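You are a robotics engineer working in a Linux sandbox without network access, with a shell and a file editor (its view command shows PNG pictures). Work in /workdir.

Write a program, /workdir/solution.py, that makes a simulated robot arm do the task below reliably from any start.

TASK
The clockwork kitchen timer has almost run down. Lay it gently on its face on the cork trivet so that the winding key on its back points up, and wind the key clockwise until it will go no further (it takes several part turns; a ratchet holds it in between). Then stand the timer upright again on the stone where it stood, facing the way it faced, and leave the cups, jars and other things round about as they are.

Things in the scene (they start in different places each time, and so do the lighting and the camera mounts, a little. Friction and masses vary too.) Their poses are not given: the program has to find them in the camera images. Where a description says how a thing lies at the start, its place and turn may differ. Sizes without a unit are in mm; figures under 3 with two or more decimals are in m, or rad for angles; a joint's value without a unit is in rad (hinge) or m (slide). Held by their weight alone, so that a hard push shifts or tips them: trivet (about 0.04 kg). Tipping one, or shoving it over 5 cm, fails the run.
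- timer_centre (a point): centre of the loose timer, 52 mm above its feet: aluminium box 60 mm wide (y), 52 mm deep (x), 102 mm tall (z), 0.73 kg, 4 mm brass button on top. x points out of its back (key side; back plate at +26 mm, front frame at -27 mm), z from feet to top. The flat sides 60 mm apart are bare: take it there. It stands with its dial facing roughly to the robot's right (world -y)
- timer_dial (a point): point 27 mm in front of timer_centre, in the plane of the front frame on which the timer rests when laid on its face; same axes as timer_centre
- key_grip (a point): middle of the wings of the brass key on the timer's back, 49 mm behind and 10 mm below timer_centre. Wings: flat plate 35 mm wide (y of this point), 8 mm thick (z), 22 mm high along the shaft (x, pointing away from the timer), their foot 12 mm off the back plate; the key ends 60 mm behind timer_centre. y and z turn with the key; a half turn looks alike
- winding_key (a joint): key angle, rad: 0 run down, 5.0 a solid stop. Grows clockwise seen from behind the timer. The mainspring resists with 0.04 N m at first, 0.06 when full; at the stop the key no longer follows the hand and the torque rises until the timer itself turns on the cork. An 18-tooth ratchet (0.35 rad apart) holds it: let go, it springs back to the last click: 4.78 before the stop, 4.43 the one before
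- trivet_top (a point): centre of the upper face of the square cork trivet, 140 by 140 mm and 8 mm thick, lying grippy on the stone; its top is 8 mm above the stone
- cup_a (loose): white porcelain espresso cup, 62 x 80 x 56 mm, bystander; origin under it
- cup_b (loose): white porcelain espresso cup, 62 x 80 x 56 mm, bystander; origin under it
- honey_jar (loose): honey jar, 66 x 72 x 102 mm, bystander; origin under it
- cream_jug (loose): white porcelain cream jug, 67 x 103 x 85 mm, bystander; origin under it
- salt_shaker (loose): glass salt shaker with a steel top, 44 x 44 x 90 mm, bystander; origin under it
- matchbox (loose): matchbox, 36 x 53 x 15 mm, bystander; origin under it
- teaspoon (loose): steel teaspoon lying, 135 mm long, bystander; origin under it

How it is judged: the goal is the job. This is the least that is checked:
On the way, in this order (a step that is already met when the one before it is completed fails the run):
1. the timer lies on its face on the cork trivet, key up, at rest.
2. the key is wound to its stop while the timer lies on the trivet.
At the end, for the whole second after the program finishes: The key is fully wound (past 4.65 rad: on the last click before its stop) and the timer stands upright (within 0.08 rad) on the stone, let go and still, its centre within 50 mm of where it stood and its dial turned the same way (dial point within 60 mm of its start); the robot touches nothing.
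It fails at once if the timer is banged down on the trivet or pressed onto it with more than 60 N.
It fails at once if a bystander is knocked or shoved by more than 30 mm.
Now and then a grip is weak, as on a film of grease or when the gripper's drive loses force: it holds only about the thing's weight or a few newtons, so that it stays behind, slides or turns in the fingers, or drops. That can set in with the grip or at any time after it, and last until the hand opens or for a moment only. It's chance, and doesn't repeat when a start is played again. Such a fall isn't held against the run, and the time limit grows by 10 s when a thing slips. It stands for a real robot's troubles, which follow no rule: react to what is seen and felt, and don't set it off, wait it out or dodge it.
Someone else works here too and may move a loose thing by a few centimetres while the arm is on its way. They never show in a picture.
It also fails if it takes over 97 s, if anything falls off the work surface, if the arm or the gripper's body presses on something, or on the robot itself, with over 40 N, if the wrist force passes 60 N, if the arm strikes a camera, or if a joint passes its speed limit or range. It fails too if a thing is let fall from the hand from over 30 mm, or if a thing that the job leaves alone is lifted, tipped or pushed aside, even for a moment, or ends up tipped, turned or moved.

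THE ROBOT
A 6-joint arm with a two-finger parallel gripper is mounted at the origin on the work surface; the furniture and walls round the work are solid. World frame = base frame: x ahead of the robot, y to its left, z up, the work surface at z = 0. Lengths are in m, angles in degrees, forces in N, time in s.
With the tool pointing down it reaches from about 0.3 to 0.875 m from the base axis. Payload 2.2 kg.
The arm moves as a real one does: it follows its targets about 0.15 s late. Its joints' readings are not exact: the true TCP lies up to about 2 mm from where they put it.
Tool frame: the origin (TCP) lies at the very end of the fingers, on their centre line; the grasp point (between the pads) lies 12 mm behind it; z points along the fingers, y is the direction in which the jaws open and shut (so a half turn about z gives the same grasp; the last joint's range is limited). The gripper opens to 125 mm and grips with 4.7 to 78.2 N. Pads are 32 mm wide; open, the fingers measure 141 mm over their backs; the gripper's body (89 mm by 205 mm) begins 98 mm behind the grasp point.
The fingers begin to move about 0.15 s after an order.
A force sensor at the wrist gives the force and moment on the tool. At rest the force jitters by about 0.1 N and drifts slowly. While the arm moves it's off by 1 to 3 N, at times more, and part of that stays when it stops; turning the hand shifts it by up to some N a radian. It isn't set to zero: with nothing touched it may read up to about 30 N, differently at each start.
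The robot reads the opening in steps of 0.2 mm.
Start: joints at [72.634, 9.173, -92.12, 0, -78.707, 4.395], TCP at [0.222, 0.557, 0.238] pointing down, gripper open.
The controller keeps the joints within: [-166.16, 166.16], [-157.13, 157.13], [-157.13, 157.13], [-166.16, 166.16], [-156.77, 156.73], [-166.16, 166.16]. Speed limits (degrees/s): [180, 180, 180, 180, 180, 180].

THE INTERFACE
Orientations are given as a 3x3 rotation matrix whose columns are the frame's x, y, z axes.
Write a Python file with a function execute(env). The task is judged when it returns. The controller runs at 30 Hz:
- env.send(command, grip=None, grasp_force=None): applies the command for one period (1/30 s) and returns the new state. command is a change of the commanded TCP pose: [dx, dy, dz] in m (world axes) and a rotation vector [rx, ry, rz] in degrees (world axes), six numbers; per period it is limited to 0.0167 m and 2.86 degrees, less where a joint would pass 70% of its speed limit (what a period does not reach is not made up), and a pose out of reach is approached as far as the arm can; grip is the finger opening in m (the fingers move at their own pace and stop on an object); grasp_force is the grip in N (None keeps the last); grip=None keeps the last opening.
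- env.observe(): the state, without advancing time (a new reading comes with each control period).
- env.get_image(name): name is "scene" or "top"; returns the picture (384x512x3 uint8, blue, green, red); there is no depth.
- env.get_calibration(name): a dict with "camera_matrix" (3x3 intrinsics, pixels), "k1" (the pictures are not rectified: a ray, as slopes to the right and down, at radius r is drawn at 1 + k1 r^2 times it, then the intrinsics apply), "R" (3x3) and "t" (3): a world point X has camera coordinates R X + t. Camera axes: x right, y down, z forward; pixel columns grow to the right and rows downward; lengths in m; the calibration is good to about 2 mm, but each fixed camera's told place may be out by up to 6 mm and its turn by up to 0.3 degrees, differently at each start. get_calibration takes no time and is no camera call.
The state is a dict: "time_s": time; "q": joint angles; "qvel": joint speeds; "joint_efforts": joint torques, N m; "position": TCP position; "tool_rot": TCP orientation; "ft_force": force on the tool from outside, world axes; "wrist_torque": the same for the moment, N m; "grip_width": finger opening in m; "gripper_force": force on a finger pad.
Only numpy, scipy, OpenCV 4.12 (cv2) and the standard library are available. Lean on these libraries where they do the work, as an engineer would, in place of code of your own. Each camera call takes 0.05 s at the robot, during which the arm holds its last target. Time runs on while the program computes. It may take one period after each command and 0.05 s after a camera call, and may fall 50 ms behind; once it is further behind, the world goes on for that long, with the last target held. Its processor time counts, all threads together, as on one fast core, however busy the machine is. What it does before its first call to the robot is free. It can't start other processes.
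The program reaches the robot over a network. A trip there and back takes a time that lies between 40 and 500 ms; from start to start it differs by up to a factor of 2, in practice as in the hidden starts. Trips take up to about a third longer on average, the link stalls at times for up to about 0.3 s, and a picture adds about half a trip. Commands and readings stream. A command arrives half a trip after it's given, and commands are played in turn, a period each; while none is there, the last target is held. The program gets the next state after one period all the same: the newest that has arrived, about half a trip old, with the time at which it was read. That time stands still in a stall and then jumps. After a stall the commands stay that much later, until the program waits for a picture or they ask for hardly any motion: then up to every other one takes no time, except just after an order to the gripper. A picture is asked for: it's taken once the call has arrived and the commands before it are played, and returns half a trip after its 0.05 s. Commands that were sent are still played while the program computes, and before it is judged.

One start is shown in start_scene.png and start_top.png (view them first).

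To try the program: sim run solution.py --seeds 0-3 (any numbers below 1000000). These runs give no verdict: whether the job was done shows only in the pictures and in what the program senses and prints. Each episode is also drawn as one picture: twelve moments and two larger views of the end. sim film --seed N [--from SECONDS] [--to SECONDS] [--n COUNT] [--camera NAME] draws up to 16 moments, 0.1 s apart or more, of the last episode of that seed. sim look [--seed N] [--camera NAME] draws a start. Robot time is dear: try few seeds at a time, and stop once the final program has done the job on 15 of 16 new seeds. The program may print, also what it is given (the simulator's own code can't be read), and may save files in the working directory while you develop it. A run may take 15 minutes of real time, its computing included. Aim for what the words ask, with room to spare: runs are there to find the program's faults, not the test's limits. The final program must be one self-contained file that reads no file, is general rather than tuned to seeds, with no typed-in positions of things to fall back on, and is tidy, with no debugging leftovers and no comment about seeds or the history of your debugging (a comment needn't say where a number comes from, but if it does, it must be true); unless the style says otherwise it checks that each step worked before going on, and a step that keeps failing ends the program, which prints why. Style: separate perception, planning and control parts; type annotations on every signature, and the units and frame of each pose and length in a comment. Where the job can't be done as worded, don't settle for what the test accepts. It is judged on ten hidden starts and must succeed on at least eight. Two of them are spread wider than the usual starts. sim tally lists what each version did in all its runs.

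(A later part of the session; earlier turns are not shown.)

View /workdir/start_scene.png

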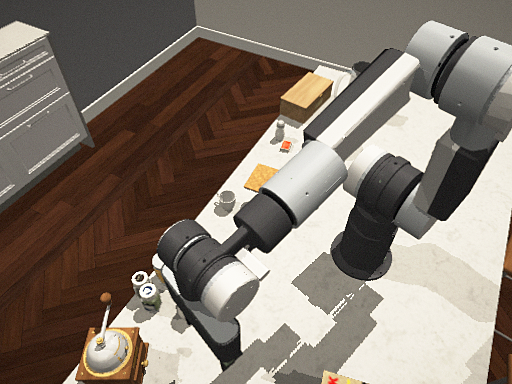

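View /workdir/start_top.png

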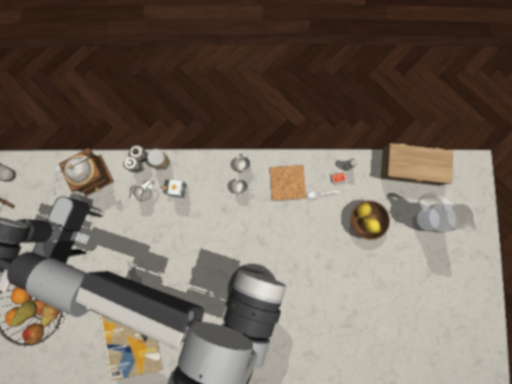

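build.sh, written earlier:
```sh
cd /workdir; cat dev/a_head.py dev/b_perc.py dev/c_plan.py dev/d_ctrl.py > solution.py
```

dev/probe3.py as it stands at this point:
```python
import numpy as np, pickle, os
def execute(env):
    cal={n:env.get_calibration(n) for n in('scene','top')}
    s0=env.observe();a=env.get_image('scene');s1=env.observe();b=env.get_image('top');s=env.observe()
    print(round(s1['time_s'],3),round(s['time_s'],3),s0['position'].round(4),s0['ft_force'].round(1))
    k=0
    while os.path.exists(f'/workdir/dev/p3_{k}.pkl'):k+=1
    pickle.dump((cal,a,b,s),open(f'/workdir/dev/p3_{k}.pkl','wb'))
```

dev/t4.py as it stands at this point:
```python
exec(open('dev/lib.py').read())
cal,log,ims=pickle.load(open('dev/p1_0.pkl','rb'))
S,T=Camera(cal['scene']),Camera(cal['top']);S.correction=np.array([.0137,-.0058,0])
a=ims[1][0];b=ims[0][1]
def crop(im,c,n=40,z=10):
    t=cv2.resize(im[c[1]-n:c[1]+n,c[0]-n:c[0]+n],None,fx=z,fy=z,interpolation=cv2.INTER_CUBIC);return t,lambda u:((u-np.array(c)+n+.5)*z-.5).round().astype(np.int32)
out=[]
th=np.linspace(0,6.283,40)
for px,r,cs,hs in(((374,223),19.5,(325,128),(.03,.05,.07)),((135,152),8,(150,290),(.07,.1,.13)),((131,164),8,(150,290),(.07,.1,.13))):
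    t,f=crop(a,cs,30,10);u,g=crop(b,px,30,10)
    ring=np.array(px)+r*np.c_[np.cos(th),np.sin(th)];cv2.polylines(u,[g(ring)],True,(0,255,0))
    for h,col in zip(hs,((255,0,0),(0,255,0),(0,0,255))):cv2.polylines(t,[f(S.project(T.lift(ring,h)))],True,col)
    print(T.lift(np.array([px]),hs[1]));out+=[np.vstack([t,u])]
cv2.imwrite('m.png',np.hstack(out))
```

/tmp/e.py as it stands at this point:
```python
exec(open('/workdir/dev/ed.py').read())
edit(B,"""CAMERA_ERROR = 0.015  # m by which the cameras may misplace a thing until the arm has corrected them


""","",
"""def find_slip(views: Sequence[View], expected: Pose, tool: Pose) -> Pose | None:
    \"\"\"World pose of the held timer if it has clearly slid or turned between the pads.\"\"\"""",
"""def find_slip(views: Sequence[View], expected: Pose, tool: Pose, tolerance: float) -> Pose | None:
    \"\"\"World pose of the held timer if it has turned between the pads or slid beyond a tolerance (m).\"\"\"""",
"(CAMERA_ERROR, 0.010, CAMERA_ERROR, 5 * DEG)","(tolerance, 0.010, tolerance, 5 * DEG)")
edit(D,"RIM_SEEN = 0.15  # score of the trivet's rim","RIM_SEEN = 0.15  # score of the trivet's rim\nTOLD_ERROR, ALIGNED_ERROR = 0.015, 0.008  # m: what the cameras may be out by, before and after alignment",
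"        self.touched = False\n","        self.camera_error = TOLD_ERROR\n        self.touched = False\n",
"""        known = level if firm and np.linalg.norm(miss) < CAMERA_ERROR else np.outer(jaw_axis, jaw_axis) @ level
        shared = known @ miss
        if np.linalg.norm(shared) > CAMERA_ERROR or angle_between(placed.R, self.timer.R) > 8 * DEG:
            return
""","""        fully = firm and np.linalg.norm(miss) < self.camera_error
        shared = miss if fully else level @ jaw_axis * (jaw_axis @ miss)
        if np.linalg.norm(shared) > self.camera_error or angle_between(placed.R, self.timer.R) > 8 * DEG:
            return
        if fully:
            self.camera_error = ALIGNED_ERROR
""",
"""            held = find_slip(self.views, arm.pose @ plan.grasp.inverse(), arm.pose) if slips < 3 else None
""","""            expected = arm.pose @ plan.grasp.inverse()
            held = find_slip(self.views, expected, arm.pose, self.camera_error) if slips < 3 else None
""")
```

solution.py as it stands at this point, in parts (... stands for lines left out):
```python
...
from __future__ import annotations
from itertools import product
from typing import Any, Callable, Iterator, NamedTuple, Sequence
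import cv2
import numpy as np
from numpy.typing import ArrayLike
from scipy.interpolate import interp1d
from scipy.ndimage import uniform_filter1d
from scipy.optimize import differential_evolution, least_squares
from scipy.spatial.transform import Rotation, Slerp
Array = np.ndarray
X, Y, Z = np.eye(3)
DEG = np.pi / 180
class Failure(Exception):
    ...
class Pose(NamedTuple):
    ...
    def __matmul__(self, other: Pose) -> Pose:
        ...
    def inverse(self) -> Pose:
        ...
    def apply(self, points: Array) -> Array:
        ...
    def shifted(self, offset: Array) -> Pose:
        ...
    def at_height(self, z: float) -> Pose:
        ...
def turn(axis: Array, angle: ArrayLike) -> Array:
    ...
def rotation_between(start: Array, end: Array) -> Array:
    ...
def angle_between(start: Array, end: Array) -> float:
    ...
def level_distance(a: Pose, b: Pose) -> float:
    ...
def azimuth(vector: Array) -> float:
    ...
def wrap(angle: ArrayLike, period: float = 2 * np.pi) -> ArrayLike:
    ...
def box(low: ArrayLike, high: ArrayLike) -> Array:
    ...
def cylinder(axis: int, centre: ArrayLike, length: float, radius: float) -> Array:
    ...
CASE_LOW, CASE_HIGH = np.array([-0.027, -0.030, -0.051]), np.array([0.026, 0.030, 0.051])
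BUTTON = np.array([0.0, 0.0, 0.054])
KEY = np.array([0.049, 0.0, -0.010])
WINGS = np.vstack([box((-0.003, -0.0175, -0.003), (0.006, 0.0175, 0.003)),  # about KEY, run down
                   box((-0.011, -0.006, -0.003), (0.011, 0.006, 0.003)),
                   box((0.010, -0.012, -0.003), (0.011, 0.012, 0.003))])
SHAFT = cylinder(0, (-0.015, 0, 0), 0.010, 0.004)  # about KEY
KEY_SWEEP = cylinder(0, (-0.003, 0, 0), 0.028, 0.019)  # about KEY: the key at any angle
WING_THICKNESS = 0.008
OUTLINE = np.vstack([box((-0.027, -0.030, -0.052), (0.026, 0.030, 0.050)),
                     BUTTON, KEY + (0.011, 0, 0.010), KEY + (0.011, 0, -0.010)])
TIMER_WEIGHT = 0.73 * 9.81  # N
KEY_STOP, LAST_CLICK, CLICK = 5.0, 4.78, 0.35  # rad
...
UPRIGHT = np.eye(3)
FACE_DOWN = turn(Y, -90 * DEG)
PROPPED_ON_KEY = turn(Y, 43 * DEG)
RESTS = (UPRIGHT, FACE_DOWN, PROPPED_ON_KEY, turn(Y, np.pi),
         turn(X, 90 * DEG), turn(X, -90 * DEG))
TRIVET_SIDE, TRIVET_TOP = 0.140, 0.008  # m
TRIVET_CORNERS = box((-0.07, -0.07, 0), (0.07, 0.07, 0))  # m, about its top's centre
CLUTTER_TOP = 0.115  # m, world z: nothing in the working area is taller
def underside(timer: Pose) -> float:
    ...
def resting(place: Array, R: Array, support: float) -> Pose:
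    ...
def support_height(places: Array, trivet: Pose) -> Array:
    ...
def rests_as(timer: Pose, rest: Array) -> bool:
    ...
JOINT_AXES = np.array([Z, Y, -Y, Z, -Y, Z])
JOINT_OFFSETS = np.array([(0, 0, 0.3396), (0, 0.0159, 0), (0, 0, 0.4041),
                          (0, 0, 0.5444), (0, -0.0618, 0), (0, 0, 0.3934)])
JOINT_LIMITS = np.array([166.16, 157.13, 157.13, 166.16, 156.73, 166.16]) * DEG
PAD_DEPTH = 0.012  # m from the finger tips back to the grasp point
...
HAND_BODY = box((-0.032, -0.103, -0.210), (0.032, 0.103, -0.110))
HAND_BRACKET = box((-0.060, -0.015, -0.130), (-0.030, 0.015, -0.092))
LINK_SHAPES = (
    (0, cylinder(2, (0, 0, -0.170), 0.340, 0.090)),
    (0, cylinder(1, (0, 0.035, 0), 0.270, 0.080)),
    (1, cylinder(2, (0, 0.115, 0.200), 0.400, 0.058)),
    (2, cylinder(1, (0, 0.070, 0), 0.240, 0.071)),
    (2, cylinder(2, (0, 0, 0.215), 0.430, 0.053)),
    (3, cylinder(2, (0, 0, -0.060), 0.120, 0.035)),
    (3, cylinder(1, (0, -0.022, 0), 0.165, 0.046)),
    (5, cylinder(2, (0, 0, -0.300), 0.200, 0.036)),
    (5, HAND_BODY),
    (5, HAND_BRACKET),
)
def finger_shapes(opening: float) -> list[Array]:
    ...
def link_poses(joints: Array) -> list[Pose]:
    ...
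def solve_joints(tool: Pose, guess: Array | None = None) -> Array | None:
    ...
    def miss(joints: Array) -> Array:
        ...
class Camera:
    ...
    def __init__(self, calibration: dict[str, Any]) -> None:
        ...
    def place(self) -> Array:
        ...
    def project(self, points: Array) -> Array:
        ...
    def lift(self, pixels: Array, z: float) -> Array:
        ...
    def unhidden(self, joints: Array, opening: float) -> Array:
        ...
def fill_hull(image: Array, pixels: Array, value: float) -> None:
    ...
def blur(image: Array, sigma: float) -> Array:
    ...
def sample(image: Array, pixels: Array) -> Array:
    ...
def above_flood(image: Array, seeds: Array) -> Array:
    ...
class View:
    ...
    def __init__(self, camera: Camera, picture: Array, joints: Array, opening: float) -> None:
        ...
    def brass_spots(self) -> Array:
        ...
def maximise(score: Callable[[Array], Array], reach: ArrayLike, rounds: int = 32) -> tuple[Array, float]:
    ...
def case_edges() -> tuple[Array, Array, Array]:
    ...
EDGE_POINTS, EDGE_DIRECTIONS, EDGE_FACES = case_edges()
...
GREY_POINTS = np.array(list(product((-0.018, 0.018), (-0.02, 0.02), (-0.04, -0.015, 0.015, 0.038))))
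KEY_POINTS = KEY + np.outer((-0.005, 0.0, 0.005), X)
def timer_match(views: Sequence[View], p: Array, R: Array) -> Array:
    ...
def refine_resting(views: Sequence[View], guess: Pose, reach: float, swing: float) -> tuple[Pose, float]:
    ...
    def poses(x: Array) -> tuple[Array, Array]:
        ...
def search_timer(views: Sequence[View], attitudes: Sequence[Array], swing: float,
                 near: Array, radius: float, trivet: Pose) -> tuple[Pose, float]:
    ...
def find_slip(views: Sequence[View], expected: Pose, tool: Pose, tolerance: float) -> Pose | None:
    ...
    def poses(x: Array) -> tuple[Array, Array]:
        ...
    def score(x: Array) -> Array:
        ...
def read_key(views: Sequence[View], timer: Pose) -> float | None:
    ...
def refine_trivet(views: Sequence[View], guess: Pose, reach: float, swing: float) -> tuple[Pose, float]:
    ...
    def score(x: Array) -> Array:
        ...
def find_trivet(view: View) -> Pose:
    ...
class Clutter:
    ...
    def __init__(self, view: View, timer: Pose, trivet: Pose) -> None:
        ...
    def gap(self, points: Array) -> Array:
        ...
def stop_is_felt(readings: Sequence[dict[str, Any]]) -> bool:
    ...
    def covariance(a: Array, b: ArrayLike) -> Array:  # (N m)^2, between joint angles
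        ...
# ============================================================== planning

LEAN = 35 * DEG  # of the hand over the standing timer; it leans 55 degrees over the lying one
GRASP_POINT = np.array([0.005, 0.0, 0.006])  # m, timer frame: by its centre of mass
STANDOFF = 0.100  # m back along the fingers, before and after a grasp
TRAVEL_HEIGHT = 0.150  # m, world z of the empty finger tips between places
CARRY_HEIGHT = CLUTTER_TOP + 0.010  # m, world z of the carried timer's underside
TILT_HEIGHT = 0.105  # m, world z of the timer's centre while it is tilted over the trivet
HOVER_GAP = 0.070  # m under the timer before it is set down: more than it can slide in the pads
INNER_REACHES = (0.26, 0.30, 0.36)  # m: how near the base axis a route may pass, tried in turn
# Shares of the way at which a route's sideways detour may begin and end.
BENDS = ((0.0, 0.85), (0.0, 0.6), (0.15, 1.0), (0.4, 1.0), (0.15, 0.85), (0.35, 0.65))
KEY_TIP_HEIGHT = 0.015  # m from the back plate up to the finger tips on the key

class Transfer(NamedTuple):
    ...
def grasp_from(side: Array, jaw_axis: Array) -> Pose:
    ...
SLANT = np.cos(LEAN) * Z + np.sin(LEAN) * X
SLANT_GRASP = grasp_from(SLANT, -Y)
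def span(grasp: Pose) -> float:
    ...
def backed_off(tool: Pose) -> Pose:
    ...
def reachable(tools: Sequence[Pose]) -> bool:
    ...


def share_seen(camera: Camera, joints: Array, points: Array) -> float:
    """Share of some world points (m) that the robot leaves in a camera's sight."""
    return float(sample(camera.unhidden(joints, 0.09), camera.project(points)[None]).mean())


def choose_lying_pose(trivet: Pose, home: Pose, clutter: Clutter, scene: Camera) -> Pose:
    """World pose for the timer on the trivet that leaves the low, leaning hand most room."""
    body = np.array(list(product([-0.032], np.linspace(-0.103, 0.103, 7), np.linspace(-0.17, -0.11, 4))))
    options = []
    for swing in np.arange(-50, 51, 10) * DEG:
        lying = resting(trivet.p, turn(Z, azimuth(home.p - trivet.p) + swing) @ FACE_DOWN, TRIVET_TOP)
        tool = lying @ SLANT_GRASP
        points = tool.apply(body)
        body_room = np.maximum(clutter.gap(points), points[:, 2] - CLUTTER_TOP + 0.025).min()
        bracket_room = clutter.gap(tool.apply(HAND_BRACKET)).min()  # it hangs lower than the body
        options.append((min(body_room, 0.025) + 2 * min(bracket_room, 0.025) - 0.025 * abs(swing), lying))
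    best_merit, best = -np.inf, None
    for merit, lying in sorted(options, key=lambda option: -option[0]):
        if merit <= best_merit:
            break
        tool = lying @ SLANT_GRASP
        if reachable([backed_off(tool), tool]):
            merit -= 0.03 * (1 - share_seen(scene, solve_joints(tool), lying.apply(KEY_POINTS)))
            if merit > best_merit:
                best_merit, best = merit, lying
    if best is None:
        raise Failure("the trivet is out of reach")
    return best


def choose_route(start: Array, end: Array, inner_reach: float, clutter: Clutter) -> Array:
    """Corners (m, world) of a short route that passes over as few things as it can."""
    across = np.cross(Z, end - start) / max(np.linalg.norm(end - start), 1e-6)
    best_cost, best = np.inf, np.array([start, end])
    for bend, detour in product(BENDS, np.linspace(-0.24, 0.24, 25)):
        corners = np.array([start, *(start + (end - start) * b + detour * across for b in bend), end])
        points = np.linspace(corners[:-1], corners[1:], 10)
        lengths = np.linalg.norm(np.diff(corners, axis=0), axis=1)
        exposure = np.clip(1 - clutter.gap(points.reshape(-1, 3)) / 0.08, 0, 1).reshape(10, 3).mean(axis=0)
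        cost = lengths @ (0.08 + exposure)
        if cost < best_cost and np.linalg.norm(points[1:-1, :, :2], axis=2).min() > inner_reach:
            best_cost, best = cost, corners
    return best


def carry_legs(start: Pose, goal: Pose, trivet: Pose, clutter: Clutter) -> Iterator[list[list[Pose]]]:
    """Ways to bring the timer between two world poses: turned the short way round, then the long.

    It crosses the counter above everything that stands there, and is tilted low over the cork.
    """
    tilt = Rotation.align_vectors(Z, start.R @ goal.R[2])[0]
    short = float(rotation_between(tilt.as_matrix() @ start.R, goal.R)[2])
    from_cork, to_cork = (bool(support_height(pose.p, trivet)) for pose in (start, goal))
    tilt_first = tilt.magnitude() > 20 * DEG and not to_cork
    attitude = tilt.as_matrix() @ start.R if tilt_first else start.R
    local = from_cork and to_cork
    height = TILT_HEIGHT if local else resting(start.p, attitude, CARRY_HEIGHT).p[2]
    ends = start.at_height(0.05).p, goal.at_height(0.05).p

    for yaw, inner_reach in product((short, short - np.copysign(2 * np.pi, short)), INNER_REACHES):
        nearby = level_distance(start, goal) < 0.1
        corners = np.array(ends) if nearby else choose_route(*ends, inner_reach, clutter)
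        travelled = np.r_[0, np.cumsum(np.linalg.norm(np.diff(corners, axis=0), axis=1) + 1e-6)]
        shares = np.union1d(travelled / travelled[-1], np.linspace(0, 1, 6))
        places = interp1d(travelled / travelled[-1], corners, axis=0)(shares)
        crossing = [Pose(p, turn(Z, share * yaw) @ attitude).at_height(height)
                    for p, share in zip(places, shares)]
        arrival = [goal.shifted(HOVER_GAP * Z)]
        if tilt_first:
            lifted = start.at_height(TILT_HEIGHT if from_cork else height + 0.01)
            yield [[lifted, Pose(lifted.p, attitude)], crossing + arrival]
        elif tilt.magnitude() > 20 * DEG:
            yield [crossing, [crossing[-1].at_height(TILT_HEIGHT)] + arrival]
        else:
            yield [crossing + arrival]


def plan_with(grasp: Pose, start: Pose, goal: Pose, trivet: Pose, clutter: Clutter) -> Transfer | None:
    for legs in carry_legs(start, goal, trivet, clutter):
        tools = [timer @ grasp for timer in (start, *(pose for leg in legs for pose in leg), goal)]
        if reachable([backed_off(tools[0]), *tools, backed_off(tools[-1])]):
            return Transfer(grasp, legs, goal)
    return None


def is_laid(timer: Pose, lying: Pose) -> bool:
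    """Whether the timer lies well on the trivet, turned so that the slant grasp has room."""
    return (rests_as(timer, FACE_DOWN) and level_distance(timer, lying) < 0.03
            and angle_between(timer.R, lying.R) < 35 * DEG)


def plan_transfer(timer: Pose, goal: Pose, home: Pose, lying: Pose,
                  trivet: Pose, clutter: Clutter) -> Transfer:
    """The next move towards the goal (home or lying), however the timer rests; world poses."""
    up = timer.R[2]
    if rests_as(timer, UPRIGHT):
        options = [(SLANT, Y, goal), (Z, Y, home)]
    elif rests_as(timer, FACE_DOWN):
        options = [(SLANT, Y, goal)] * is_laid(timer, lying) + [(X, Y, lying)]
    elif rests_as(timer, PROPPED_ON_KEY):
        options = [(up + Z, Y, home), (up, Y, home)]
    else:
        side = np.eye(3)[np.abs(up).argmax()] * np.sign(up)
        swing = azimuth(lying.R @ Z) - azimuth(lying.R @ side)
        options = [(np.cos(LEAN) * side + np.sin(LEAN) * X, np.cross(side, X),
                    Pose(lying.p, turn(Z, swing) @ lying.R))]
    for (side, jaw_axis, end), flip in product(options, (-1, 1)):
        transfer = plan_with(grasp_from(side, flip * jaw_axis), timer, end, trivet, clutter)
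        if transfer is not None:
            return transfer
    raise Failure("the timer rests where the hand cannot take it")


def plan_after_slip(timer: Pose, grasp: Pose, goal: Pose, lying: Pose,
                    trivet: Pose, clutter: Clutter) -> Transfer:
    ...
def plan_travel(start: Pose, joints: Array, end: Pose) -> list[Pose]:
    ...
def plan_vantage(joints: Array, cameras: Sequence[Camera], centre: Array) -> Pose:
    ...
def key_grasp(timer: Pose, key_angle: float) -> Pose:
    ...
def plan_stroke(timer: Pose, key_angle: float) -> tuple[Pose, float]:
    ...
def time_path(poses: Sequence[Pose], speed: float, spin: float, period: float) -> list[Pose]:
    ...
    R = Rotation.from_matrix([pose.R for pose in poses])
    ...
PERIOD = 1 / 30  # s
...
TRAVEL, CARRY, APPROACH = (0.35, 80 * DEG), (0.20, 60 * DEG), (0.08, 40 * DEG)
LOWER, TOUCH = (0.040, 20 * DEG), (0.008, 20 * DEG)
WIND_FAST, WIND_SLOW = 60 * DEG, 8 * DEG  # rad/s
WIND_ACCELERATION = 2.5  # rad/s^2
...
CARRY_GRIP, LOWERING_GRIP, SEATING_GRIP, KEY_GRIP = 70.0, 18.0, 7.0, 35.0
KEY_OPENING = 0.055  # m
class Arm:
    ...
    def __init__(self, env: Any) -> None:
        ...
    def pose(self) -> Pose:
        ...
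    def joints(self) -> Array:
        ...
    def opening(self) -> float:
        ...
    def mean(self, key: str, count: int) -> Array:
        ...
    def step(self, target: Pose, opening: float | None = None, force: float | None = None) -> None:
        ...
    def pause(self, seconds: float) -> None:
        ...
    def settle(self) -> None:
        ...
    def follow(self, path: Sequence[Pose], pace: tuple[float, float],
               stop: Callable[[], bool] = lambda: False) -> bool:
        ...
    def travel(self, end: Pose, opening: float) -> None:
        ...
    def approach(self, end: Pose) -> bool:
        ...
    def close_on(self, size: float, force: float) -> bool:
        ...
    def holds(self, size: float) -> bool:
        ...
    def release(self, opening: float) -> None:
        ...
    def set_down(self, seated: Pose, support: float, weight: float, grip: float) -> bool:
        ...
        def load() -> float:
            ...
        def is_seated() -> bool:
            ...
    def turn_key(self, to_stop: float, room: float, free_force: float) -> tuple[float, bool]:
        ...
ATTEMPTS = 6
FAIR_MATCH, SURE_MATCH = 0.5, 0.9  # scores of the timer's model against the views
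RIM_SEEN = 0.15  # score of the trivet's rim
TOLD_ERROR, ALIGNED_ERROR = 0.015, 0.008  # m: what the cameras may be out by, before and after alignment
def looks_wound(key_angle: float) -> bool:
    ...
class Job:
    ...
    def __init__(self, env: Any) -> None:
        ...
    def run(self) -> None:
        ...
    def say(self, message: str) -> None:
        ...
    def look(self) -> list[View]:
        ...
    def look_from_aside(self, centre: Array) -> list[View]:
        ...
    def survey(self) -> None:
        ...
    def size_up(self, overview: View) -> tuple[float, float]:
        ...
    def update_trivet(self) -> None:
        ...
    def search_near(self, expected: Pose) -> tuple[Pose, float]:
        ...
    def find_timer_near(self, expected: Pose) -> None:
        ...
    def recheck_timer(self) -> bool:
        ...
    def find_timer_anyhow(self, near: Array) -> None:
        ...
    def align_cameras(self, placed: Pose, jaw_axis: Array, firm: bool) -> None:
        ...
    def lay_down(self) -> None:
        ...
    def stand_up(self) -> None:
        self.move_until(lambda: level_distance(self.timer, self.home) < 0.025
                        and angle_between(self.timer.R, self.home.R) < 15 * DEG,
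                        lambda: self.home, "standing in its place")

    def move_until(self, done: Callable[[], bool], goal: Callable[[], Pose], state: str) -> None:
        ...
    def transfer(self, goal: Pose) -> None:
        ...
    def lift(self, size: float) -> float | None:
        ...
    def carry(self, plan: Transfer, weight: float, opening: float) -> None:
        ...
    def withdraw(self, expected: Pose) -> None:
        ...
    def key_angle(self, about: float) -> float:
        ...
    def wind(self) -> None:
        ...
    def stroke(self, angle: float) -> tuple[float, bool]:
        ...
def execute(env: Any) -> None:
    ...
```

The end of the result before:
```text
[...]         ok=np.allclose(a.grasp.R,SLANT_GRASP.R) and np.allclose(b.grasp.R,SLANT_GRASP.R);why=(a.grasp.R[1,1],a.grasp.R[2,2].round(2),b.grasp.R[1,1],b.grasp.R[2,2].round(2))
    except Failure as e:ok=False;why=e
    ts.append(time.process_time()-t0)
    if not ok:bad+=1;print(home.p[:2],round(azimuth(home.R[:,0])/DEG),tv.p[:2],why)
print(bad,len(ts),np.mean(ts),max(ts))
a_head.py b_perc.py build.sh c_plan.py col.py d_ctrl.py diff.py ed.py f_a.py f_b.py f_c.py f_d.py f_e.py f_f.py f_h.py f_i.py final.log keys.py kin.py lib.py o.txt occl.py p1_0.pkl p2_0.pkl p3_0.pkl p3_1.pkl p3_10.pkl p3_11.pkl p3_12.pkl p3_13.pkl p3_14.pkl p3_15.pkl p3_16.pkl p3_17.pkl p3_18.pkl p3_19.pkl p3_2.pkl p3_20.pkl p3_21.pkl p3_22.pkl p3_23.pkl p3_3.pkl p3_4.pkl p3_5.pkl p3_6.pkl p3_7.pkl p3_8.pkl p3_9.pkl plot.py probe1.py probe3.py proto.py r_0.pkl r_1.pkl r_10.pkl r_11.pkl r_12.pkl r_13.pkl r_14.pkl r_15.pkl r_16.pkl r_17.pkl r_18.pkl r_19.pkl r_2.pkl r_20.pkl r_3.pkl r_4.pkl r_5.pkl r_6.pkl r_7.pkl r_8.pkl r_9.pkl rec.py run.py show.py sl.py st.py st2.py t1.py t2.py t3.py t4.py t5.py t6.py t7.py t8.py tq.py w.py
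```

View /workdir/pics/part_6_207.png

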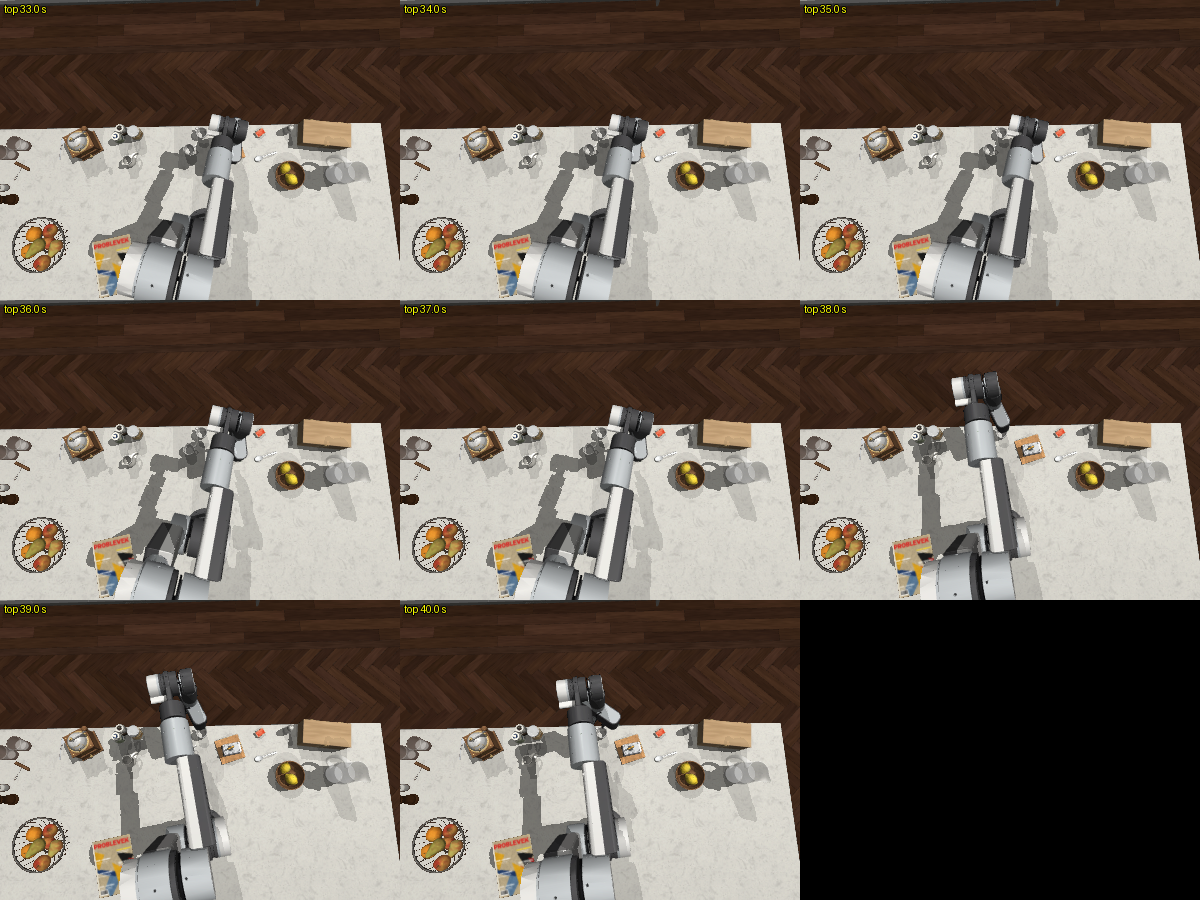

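```bash
cd /workdir && cat dev/probe3.py; cat > dev/probe4.py <<'EOF'
import pickle,os
def execute(env):
    cal={n:env.get_calibration(n) for n in('scene','top')};a=env.get_image('scene');b=env.get_image('top');s=dict(env.observe())
    k=24
    while True:
        try:f=open(f'/workdir/dev/p3_{k}.pkl','xb');break
        except FileExistsError:k+=1
    pickle.dump((cal,a,b,s),f);f.close();print(k)
EOF
sim run dev/probe4.py --seeds 202 | grep -v drawn; cat > dev/t9.py <<'EOF'
exec(open('dev/lib.py').read())
class E:
    def __init__(s,k):s.cal,a,b,s.s=pickle.load(open(f'dev/p3_{k}.pkl','rb'));s.im=dict(scene=a,top=b)
    def observe(s):return s.s
    def get_calibration(s,n):return s.cal[n]
    def get_image(s,n):return s.im[n]
    def send(s,*a,**k):return s.s
def job(k):
    j=Job(E(k));j.look_from_aside=lambda c:print('  aside');j.survey();return j
if sys.argv[0].endswith('t9.py'):
  j=job(int(sys.argv[1]));print(j.home.p,azimuth(j.home.R[:,0])/DEG,j.trivet.p,azimuth(j.lying.R[:,2])/DEG)
  for flip in(-1,1):
    g=grasp_from(SLANT,flip*Y)
    for legs in carry_legs(j.home,j.lying,j.trivet,j.clutter):
        tools=[t@g for t in(j.home,*(p for l in legs for p in l),j.lying)];tools=[backed_off(tools[0]),*tools,backed_off(tools[-1])];q=None;print('route',flip)
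        for t in tools:
            q=solve_joints(t,q);print('  ',t.p.round(3),None if q is None else (q/DEG).round(),np.linalg.norm(t.apply(-JOINT_OFFSETS[-1])[:2]).round(3))
            if q is None:break
EOF
python3 dev/t9.py 24
```

```text
import numpy as np, pickle, os
def execute(env):
    cal={n:env.get_calibration(n) for n in('scene','top')}
    s0=env.observe();a=env.get_image('scene');s1=env.observe();b=env.get_image('top');s=env.observe()
    print(round(s1['time_s'],3),round(s['time_s'],3),s0['position'].round(4),s0['ft_force'].round(1))
    k=0
    while os.path.exists(f'/workdir/dev/p3_{k}.pkl'):k+=1
    pickle.dump((cal,a,b,s),open(f'/workdir/dev/p3_{k}.pkl','wb'))
seed 202: ran (1.71 s)
  peaks (forces smoothed over 0.04 s; joint_speed as a share of its limit): {'wrist_N': 0.78, 'joint_speed': 0.0}
  printed:
    24
1 run
  aside
[0.4157 0.1497 0.052 ] 96.51776668618017 [ 0.3692 -0.2254  0.008 ] -67.06651719995435
route -1
   [0.409 0.205 0.13 ] [  52.   15. -108.  -24.  -84.  -36.] 0.576
   [0.416 0.148 0.048] [  48.   18. -116.  -27.  -73.  -35.] 0.539
   [0.416 0.148 0.173] [  48.    7. -112.  -26.  -86.  -41.] 0.539
   [0.309 0.161 0.173] [  60.   -3. -122.  -22.  -89.  -34.] 0.469
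   [0.297 0.163 0.173] [  61.   -3. -123.  -21.  -89.  -33.] 0.463
   [0.285 0.067 0.173] [  57.  -18. -136.  -24.  -89.  -40.] 0.371
   [ 0.272 -0.04   0.173] None 0.273
route -1
   [0.409 0.205 0.13 ] [  52.   15. -108.  -24.  -84.  -36.] 0.576
   [0.416 0.148 0.048] [  48.   18. -116.  -27.  -73.  -35.] 0.539
   [0.416 0.148 0.173] [  48.    7. -112.  -26.  -86.  -41.] 0.539
   [0.456 0.143 0.173] [  45.   10. -109.  -28.  -84.  -45.] 0.56
   [0.45  0.099 0.173] [  42.    5. -115.  -29.  -82.  -48.] 0.522
   [0.44  0.015 0.173] [  36.   -5. -125.  -33.  -77.  -55.] 0.454
   [ 0.43  -0.069  0.173] [  27.  -14. -134.  -36.  -72.  -64.] 0.395
   [ 0.428 -0.082  0.173] [  25.  -16. -135.  -37.  -71.  -66.] 0.386
   [ 0.401 -0.149  0.173] [  17.  -26. -142.  -39.  -67.  -76.] 0.332
   [ 0.37  -0.227  0.173] [   3.  -36. -148.  -38.  -60.  -93.] 0.283
   [ 0.37  -0.227  0.101] None 0.283
route -1
   [0.409 0.205 0.13 ] [  52.   15. -108.  -24.  -84.  -36.] 0.576
   [0.416 0.148 0.048] [  48.   18. -116.  -27.  -73.  -35.] 0.539
   [0.416 0.148 0.173] [  48.    7. -112.  -26.  -86.  -41.] 0.539
   [0.456 0.143 0.173] [  45.   10. -109.  -28.  -84.  -45.] 0.56
   [0.45  0.099 0.173] [  42.    5. -115.  -29.  -82.  -48.] 0.522
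   [0.44  0.015 0.173] [  36.   -5. -125.  -33.  -77.  -55.] 0.454
   [ 0.43  -0.069  0.173] [  27.  -14. -134.  -36.  -72.  -64.] 0.395
   [ 0.428 -0.082  0.173] [  25.  -16. -135.  -37.  -71.  -66.] 0.386
   [ 0.401 -0.149  0.173] [  17.  -26. -142.  -39.  -67.  -76.] 0.332
   [ 0.37  -0.227  0.173] [   3.  -36. -148.  -38.  -60.  -93.] 0.283
   [ 0.37  -0.227  0.101] None 0.283
route -1
   [0.409 0.205 0.13 ] [  52.   15. -108.  -24.  -84.  -36.] 0.576
   [0.416 0.148 0.048] [  48.   18. -116.  -27.  -73.  -35.] 0.539
   [0.416 0.148 0.173] [  48.    7. -112.  -26.  -86.  -41.] 0.539
   [0.307 0.162 0.173] [  32.   12. -104.    3.  -99.    4.] 0.573
   [0.295 0.164 0.173] [  30.   10. -106.    6.  -99.    9.] 0.561
   [0.283 0.071 0.173] [  -4.   -4. -119.   20.  -94.   33.] 0.46
   [ 0.272 -0.036  0.173] None 0.317
route -1
   [0.409 0.205 0.13 ] [  52.   15. -108.  -24.  -84.  -36.] 0.576
   [0.416 0.148 0.048] [  48.   18. -116.  -27.  -73.  -35.] 0.539
   [0.416 0.148 0.173] [  48.    7. -112.  -26.  -86.  -41.] 0.539
   [0.455 0.143 0.173] [ 36.  22. -93. -16. -96. -25.] 0.653
   [0.448 0.1   0.173] [  21.   26.  -87.   -4. -102.   -6.] 0.679
   [0.438 0.018 0.173] [ -8.  18. -95.  18. -97.  30.] 0.622
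   [ 0.43  -0.066  0.173] [ -34.   -5. -119.   35.  -79.   65.] 0.45
   [ 0.428 -0.079  0.173] [ -36.  -10. -123.   36.  -75.   72.] 0.418
   [ 0.403 -0.147  0.173] None 0.234
route -1
   [0.409 0.205 0.13 ] [  52.   15. -108.  -24.  -84.  -36.] 0.576
   [0.416 0.148 0.048] [  48.   18. -116.  -27.  -73.  -35.] 0.539
   [0.416 0.148 0.173] [  48.    7. -112.  -26.  -86.  -41.] 0.539
   [0.455 0.143 0.173] [ 36.  22. -93. -16. -96. -25.] 0.653
   [0.448 0.1   0.173] [  21.   26.  -87.   -4. -102.   -6.] 0.679
   [0.438 0.018 0.173] [ -8.  18. -95.  18. -97.  30.] 0.622
   [ 0.43  -0.066  0.173] [ -34.   -5. -119.   35.  -79.   65.] 0.45
   [ 0.428 -0.079  0.173] [ -36.  -10. -123.   36.  -75.   72.] 0.418
   [ 0.403 -0.147  0.173] None 0.234
route 1
   [0.409 0.205 0.13 ] [  52.   15. -108.  -24.  -84.  144.] 0.576
   [0.416 0.148 0.048] [  48.   18. -116.  -27.  -73.  145.] 0.539
   [0.416 0.148 0.173] [  48.    7. -112.  -26.  -86.  139.] 0.539
   [0.309 0.161 0.173] [  60.   -3. -122.  -22.  -89.  146.] 0.469
   [0.297 0.163 0.173] [  61.   -3. -123.  -21.  -89.  147.] 0.463
   [0.285 0.067 0.173] [  57.  -18. -136.  -24.  -89.  140.] 0.371
   [ 0.272 -0.04   0.173] None 0.273
route 1
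   [0.409 0.205 0.13 ] [  52.   15. -108.  -24.  -84.  144.] 0.576
   [0.416 0.148 0.048] [  48.   18. -116.  -27.  -73.  145.] 0.539
   [0.416 0.148 0.173] [  48.    7. -112.  -26.  -86.  139.] 0.539
   [0.456 0.143 0.173] [  45.   10. -109.  -28.  -84.  135.] 0.56
   [0.45  0.099 0.173] [  42.    5. -115.  -29.  -82.  132.] 0.522
   [0.44  0.015 0.173] [  36.   -5. -125.  -33.  -77.  125.] 0.454
   [ 0.43  -0.069  0.173] [  27.  -14. -134.  -36.  -72.  116.] 0.395
   [ 0.428 -0.082  0.173] [  25.  -16. -135.  -37.  -71.  114.] 0.386
   [ 0.401 -0.149  0.173] [  17.  -26. -142.  -39.  -67.  104.] 0.332
   [ 0.37  -0.227  0.173] [   3.  -36. -148.  -38.  -60.   87.] 0.283
   [ 0.37  -0.227  0.101] None 0.283
route 1
   [0.409 0.205 0.13 ] [  52.   15. -108.  -24.  -84.  144.] 0.576
   [0.416 0.148 0.048] [  48.   18. -116.  -27.  -73.  145.] 0.539
   [0.416 0.148 0.173] [  48.    7. -112.  -26.  -86.  139.] 0.539
   [0.456 0.143 0.173] [  45.   10. -109.  -28.  -84.  135.] 0.56
   [0.45  0.099 0.173] [  42.    5. -115.  -29.  -82.  132.] 0.522
   [0.44  0.015 0.173] [  36.   -5. -125.  -33.  -77.  125.] 0.454
   [ 0.43  -0.069  0.173] [  27.  -14. -134.  -36.  -72.  116.] 0.395
   [ 0.428 -0.082  0.173] [  25.  -16. -135.  -37.  -71.  114.] 0.386
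   [ 0.401 -0.149  0.173] [  17.  -26. -142.  -39.  -67.  104.] 0.332
   [ 0.37  -0.227  0.173] [   3.  -36. -148.  -38.  -60.   87.] 0.283
   [ 0.37  -0.227  0.101] None 0.283
route 1
   [0.409 0.205 0.13 ] [  52.   15. -108.  -24.  -84.  144.] 0.576
   [0.416 0.148 0.048] [  48.   18. -116.  -27.  -73.  145.] 0.539
   [0.416 0.148 0.173] [  48.    7. -112.  -26.  -86.  139.] 0.539
   [0.307 0.162 0.173] None 0.573
route 1
   [0.409 0.205 0.13 ] [  52.   15. -108.  -24.  -84.  144.] 0.576
   [0.416 0.148 0.048] [  48.   18. -116.  -27.  -73.  145.] 0.539
   [0.416 0.148 0.173] [  48.    7. -112.  -26.  -86.  139.] 0.539
   [0.455 0.143 0.173] [ 36.  22. -93. -16. -96. 155.] 0.653
   [0.448 0.1   0.173] None 0.679
route 1
   [0.409 0.205 0.13 ] [  52.   15. -108.  -24.  -84.  144.] 0.576
   [0.416 0.148 0.048] [  48.   18. -116.  -27.  -73.  145.] 0.539
   [0.416 0.148 0.173] [  48.    7. -112.  -26.  -86.  139.] 0.539
   [0.455 0.143 0.173] [ 36.  22. -93. -16. -96. 155.] 0.653
   [0.448 0.1   0.173] None 0.679
```

```bash
cd /workdir && cat > /tmp/e.py <<'EOF'
exec(open('/workdir/dev/ed.py').read())
s=open(C).read();i=s.index('def choose_lying_pose');j=s.index('def choose_route');s=s[:i]+s[j:]
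new='''def choose_lying_pose(trivet: Pose, home: Pose, clutter: Clutter, scene: Camera) -> Pose:
    """World pose for the timer on the trivet that leaves the low, leaning hand most room."""
    body = np.array(list(product([-0.032], np.linspace(-0.103, 0.103, 7), np.linspace(-0.17, -0.11, 4))))
    nudge = -0.03 * turn(Z, azimuth(trivet.p)) @ X  # m: someone may move the trivet towards the base
    options = []
    for swing in np.arange(-50, 51, 10) * DEG:
        lying = resting(trivet.p, turn(Z, azimuth(home.p - trivet.p) + swing) @ FACE_DOWN, TRIVET_TOP)
        tool = lying @ SLANT_GRASP
        points = tool.apply(body)
        body_room = np.maximum(clutter.gap(points), points[:, 2] - CLUTTER_TOP + 0.025).min()
        bracket_room = clutter.gap(tool.apply(HAND_BRACKET)).min()  # it hangs lower than the body
        options.append((min(body_room, 0.025) + 2 * min(bracket_room, 0.025) - 0.025 * abs(swing), lying))
    best_merit, best = -np.inf, None
    for merit, lying in sorted(options, key=lambda option: -option[0]):
        if merit <= best_merit:
            break
        joints = solve_joints(lying @ SLANT_GRASP)
        if joints is None:
            continue
        untilted = Pose(lying.p + nudge, lying.R @ FACE_DOWN.T).at_height(TILT_HEIGHT)
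        merit -= 0.03 * (1 - share_seen(scene, joints, lying.apply(KEY_POINTS)))
        merit -= 0.03 * (not reachable([untilted @ SLANT_GRASP]))
        if merit > best_merit and plan_with(SLANT_GRASP, home, lying, trivet, clutter) is not None:
            best_merit, best = merit, lying
    if best is None:
        raise Failure("the timer cannot be brought to the trivet within the arm's reach")
    return best


'''
s=s.replace('def is_laid(',new+'def is_laid(');open(C,'w').write(s)
edit(C,"""    It crosses the counter above everything that stands there, and is tilted low over the cork.
""","""    It crosses the counter above everything that stands there, and is tilted over the cork,
    low if the arm allows.
""",
"""    for yaw, inner_reach in product((short, short - np.copysign(2 * np.pi, short)), INNER_REACHES):
""","""    yaws = short, short - np.copysign(2 * np.pi, short)
    for yaw, tilt_height, inner_reach in product(yaws, TILT_HEIGHTS, INNER_REACHES):
""",
"start.at_height(TILT_HEIGHT if from_cork","start.at_height(tilt_height if from_cork",
"crossing[-1].at_height(TILT_HEIGHT)","crossing[-1].at_height(tilt_height)",
"height = TILT_HEIGHT if local","height = TILT_HEIGHTS[0] if local",
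".at_height(TILT_HEIGHT)\n",".at_height(TILT_HEIGHTS[0])\n",
"TILT_HEIGHT = 0.105  # m, world z of the timer's centre while it is tilted over the trivet",
"TILT_HEIGHTS = (0.105, 0.177, 0.240)  # m, world z of the timer's centre while it is tilted, tried in turn",
"""        options = [(SLANT, Y, goal), (Z, Y, home)]
""","""        options = [(SLANT, Y, goal)] + [(Z, Y, home)] * (not is_home(timer, home))
""",
"def plan_transfer(",'''def is_home(timer: Pose, home: Pose) -> bool:
    """Whether the timer stands where and as it stood."""
    return level_distance(timer, home) < 0.025 and angle_between(timer.R, home.R) < 15 * DEG


def plan_transfer(''')
edit(D,"""        self.move_until(lambda: level_distance(self.timer, self.home) < 0.025
                        and angle_between(self.timer.R, self.home.R) < 15 * DEG,
                        lambda: self.home, "standing in its place")""","""        self.move_until(lambda: is_home(self.timer, self.home), lambda: self.home, "standing in its place")""")
EOF
python3 /tmp/e.py; sh dev/build.sh; awk 'length>110{print FILENAME": "FNR": "length}' solution.py
sim run dev/probe4.py --seeds 300-329 | tail -1
cat > dev/t10.py <<'EOF'
exec(open('dev/t9.py').read())
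import glob
rng=np.random.default_rng(0)
for k in range(len(glob.glob('dev/p3_*.pkl'))):
    t0=time.process_time()
    try:j=job(k)
    except Failure as e:print(k,e);continue
    t1=time.process_time();res=[];tm=0
    for i in range(8):
        d=np.r_[turn(Z,rng.uniform(0,7))[:2,0]*(.035 if i else 0),0];tv=j.trivet.shifted(d);ly=j.lying.shifted(d);T=Pose(ly.p,turn(Z,-rng.uniform(0,25)*DEG*(i>0))@ly.R)
        t2=time.process_time()
        try:
            a=plan_transfer(j.home,ly,j.home,ly,tv,j.clutter);b=plan_transfer(T,j.home,j.home,ly,tv,j.clutter);plan_stroke(ly,1.7)
            ok=np.allclose(a.grasp.R,SLANT_GRASP.R) and np.allclose(b.grasp.R,SLANT_GRASP.R)
            res.append(('%d%d'%(a.legs[1][0].p[2]>.11,b.legs[0][0].p[2]>.11)) if ok else 'XX')
        except Failure as e:res.append('FF')
        tm=max(tm,time.process_time()-t2)
    print(k,j.home.p[:2].round(2),round(azimuth(j.home.R[:,0])/DEG),j.trivet.p[:2].round(2),round(azimuth(j.lying.R[:,2])/DEG),' '.join(res),'%.2f %.2f'%(t1-t0,tm))
EOF
python3 dev/t10.py
```

```text
30 run
0 [0.39 0.3 ] 118 [ 0.45 -0.09] -111 00 00 00 00 00 00 00 00 0.29 0.06
1 [0.48 0.09] 105 [ 0.42 -0.19] -102 00 00 00 00 00 00 00 00 0.31 0.10
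2 [0.34 0.31] 112 [ 0.41 -0.1 ] -101 00 00 00 00 00 00 00 00 0.26 0.06
3 [0.49 0.14] 94 [ 0.47 -0.23] -122 00 00 00 00 00 00 00 00 0.25 0.08
4 [0.49 0.13] 65 [ 0.42 -0.2 ] -101 00 00 00 00 00 00 00 00 0.31 0.06
5 [0.47 0.08] 74 [ 0.44 -0.19] -106 00 00 00 00 00 00 00 00 0.26 0.08
6 [0.41 0.24] 62 [ 0.43 -0.11] -96 00 00 00 00 00 00 00 00 0.25 0.06
  aside
7 [0.46 0.13] 77 [ 0.42 -0.08] -101 00 00 00 00 00 00 00 00 0.41 0.06
8 [0.44 0.23] 112 [ 0.43 -0.22] -102 00 00 00 00 00 00 00 00 0.30 0.06
9 [0.4  0.17] 110 [ 0.4  -0.18] -99 00 00 00 00 00 00 00 00 0.25 0.09
10 [0.44 0.17] 91 [ 0.41 -0.18] -65 00 10 00 00 00 00 00 00 0.28 0.16
11 [0.51 0.31] 93 [ 0.44 -0.11] -99 00 00 00 00 00 00 00 00 0.32 0.09
12 [0.38 0.22] 84 [ 0.39 -0.19] -109 00 00 00 00 00 00 00 00 0.26 0.06
13 [0.41 0.2 ] 118 [ 0.43 -0.23] -97 00 00 00 00 00 00 00 00 0.29 0.10
14 [0.35 0.28] 116 [ 0.46 -0.05] -102 00 00 00 00 00 00 00 00 0.37 0.06
15 [0.42 0.17] 93 [ 0.4  -0.12] -95 00 00 00 00 00 00 00 00 0.25 0.08
  aside
16 [0.44 0.09] 90 [ 0.41 -0.1 ] -100 00 00 00 00 00 00 00 00 0.50 0.06
17 [0.5  0.16] 62 [ 0.34 -0.25] -151 00 00 00 XX 00 00 00 XX 0.26 0.36
18 [0.42 0.19] 106 [ 0.41 -0.15] -92 00 00 00 00 00 00 00 00 0.24 0.10
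19 [0.45 0.24] 121 [ 0.43 -0.11] -104 00 00 00 00 00 00 00 00 0.26 0.10
20 [0.33 0.29] 73 [ 0.45 -0.22] -107 00 00 00 00 00 00 00 00 0.24 0.06
21 [0.46 0.16] 96 [ 0.44 -0.18] -103 00 00 00 00 00 00 00 00 0.27 0.09
22 [0.51 0.16] 88 [ 0.48 -0.23] -95 00 00 00 00 00 00 00 00 0.32 0.06
23 [0.5  0.12] 80 [ 0.45 -0.25] -108 00 00 00 00 00 00 00 00 0.35 0.10
  aside
24 [0.42 0.15] 97 [ 0.37 -0.23] -77 00 00 00 00 00 00 00 10 0.60 0.16
25 [0.4  0.28] 117 [ 0.42 -0.09] -97 00 00 00 00 00 00 00 00 0.30 0.10
26 [0.44 0.15] 69 [ 0.45 -0.1 ] -108 00 00 00 00 00 00 00 00 0.29 0.06
27 [0.39 0.22] 128 [ 0.45 -0.15] -100 00 00 00 00 00 00 00 00 0.30 0.09
28 [0.53 0.14] 87 [ 0.42 -0.14] -161 00 XX XX XX XX FF 00 FF 0.26 0.72
29 [0.52 0.17] 99 [ 0.4  -0.19] -98 00 00 00 00 00 00 00 00 0.32 0.09
30 [0.49 0.12] 74 [ 0.43 -0.18] -102 00 00 00 00 00 00 00 00 0.24 0.06
  aside
31 [0.44 0.24] 99 [ 0.4  -0.22] -105 00 00 00 00 00 00 00 00 0.45 0.08
  aside
32 [0.48 0.09] 75 [ 0.36 -0.22] -141 00 XX 00 00 00 00 00 00 0.45 0.35
33 [0.44 0.24] 100 [ 0.48 -0.14] -85 00 00 00 00 00 00 00 00 0.31 0.09
34 [0.48 0.14] 103 [ 0.45 -0.11] -106 00 00 00 00 00 00 00 00 0.25 0.08
35 [0.5  0.11] 81 [ 0.45 -0.2 ] -99 00 00 00 00 00 00 00 00 0.30 0.06
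36 [0.48 0.11] 101 [ 0.44 -0.28] -66 00 00 00 00 00 00 00 00 0.26 0.09
37 [0.44 0.09] 64 [ 0.45 -0.2 ] -99 00 00 00 00 00 00 00 00 0.29 0.06
38 [0.46 0.06] 44 [ 0.38 -0.2 ] -108 00 00 00 00 00 00 00 00 0.23 0.06
  aside
39 [0.39 0.25] 125 [ 0.37 -0.2 ] -92 00 00 00 00 00 00 00 00 0.49 0.10
40 [0.47 0.14] 98 [ 0.44 -0.21] -105 00 00 00 00 00 00 00 00 0.33 0.06
41 [0.46 0.25] 92 [ 0.46 -0.15] -110 00 00 00 00 00 00 00 00 0.27 0.06
42 [0.48 0.29] 91 [ 0.39 -0.2 ] -141 00 00 00 00 00 00 00 00 0.26 0.06
43 [0.45 0.21] 94 [ 0.45 -0.07] -108 00 00 00 00 00 00 00 00 0.35 0.08
44 [0.52 0.17] 92 [ 0.47 -0.05] -103 00 00 00 00 00 00 00 00 0.30 0.06
  aside
45 [0.38 0.32] 98 [ 0.38 -0.19] -100 00 00 00 00 00 00 00 00 0.59 0.06
  aside
46 [0.43 0.2 ] 107 [ 0.42 -0.07] -93 00 00 00 00 00 00 00 00 0.58 0.08
47 [0.43 0.29] 103 [ 0.45 -0.23] -97 00 00 00 00 00 00 00 00 0.34 0.09
48 [0.45 0.17] 84 [ 0.39 -0.19] -110 00 00 00 00 00 00 00 00 0.25 0.06
49 [0.47 0.22] 109 [ 0.48 -0.25] -109 00 00 00 00 00 00 00 00 0.25 0.06
50 [0.44 0.26] 85 [ 0.44 -0.19] -99 00 00 00 00 00 00 00 00 0.26 0.08
51 [0.37 0.28] 135 [ 0.4  -0.15] -96 00 00 00 00 00 00 00 00 0.28 0.10
52 [0.47 0.02] 69 [ 0.45 -0.23] -105 00 00 00 00 00 00 00 00 0.31 0.06
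53 [0.43 0.06] 93 [ 0.47 -0.16] -80 00 00 00 00 00 00 00 00 0.33 0.06
54 [0.47 0.25] 126 [ 0.43 -0.15] -105 00 00 00 00 00 00 00 00 0.26 0.09
```

```bash
cd /workdir && cat > dev/t11.py <<'EOF'
exec(open('dev/t9.py').read())
out=[]
for k in map(int,sys.argv[1:]):
    j=job(k);b=j.env.im['top'];cl=j.clutter;C_=j.cameras['top']
    im=b.copy();im[cl.gaps<0]=im[cl.gaps<0]*.7+np.array([0,0,70]);im=cv2.resize(im,None,fx=3,fy=3,interpolation=cv2.INTER_CUBIC)
    f=lambda P:(C_.project(P)*3+1).round().astype(np.int32)
    for sh in(HAND_BODY,HAND_BRACKET):cv2.polylines(im,[cv2.convexHull(f((j.lying@SLANT_GRASP).apply(sh)))],True,(0,160,0))
    im=im[420:780,560:1160].copy();cv2.putText(im,str(k),(2,20),0,.7,(255,255,255));out.append(im)
grid(out,3,'m.png')
EOF
python3 dev/t11.py 17 28 32 42 10 36
```

View /workdir/m.png

```text
  aside
```

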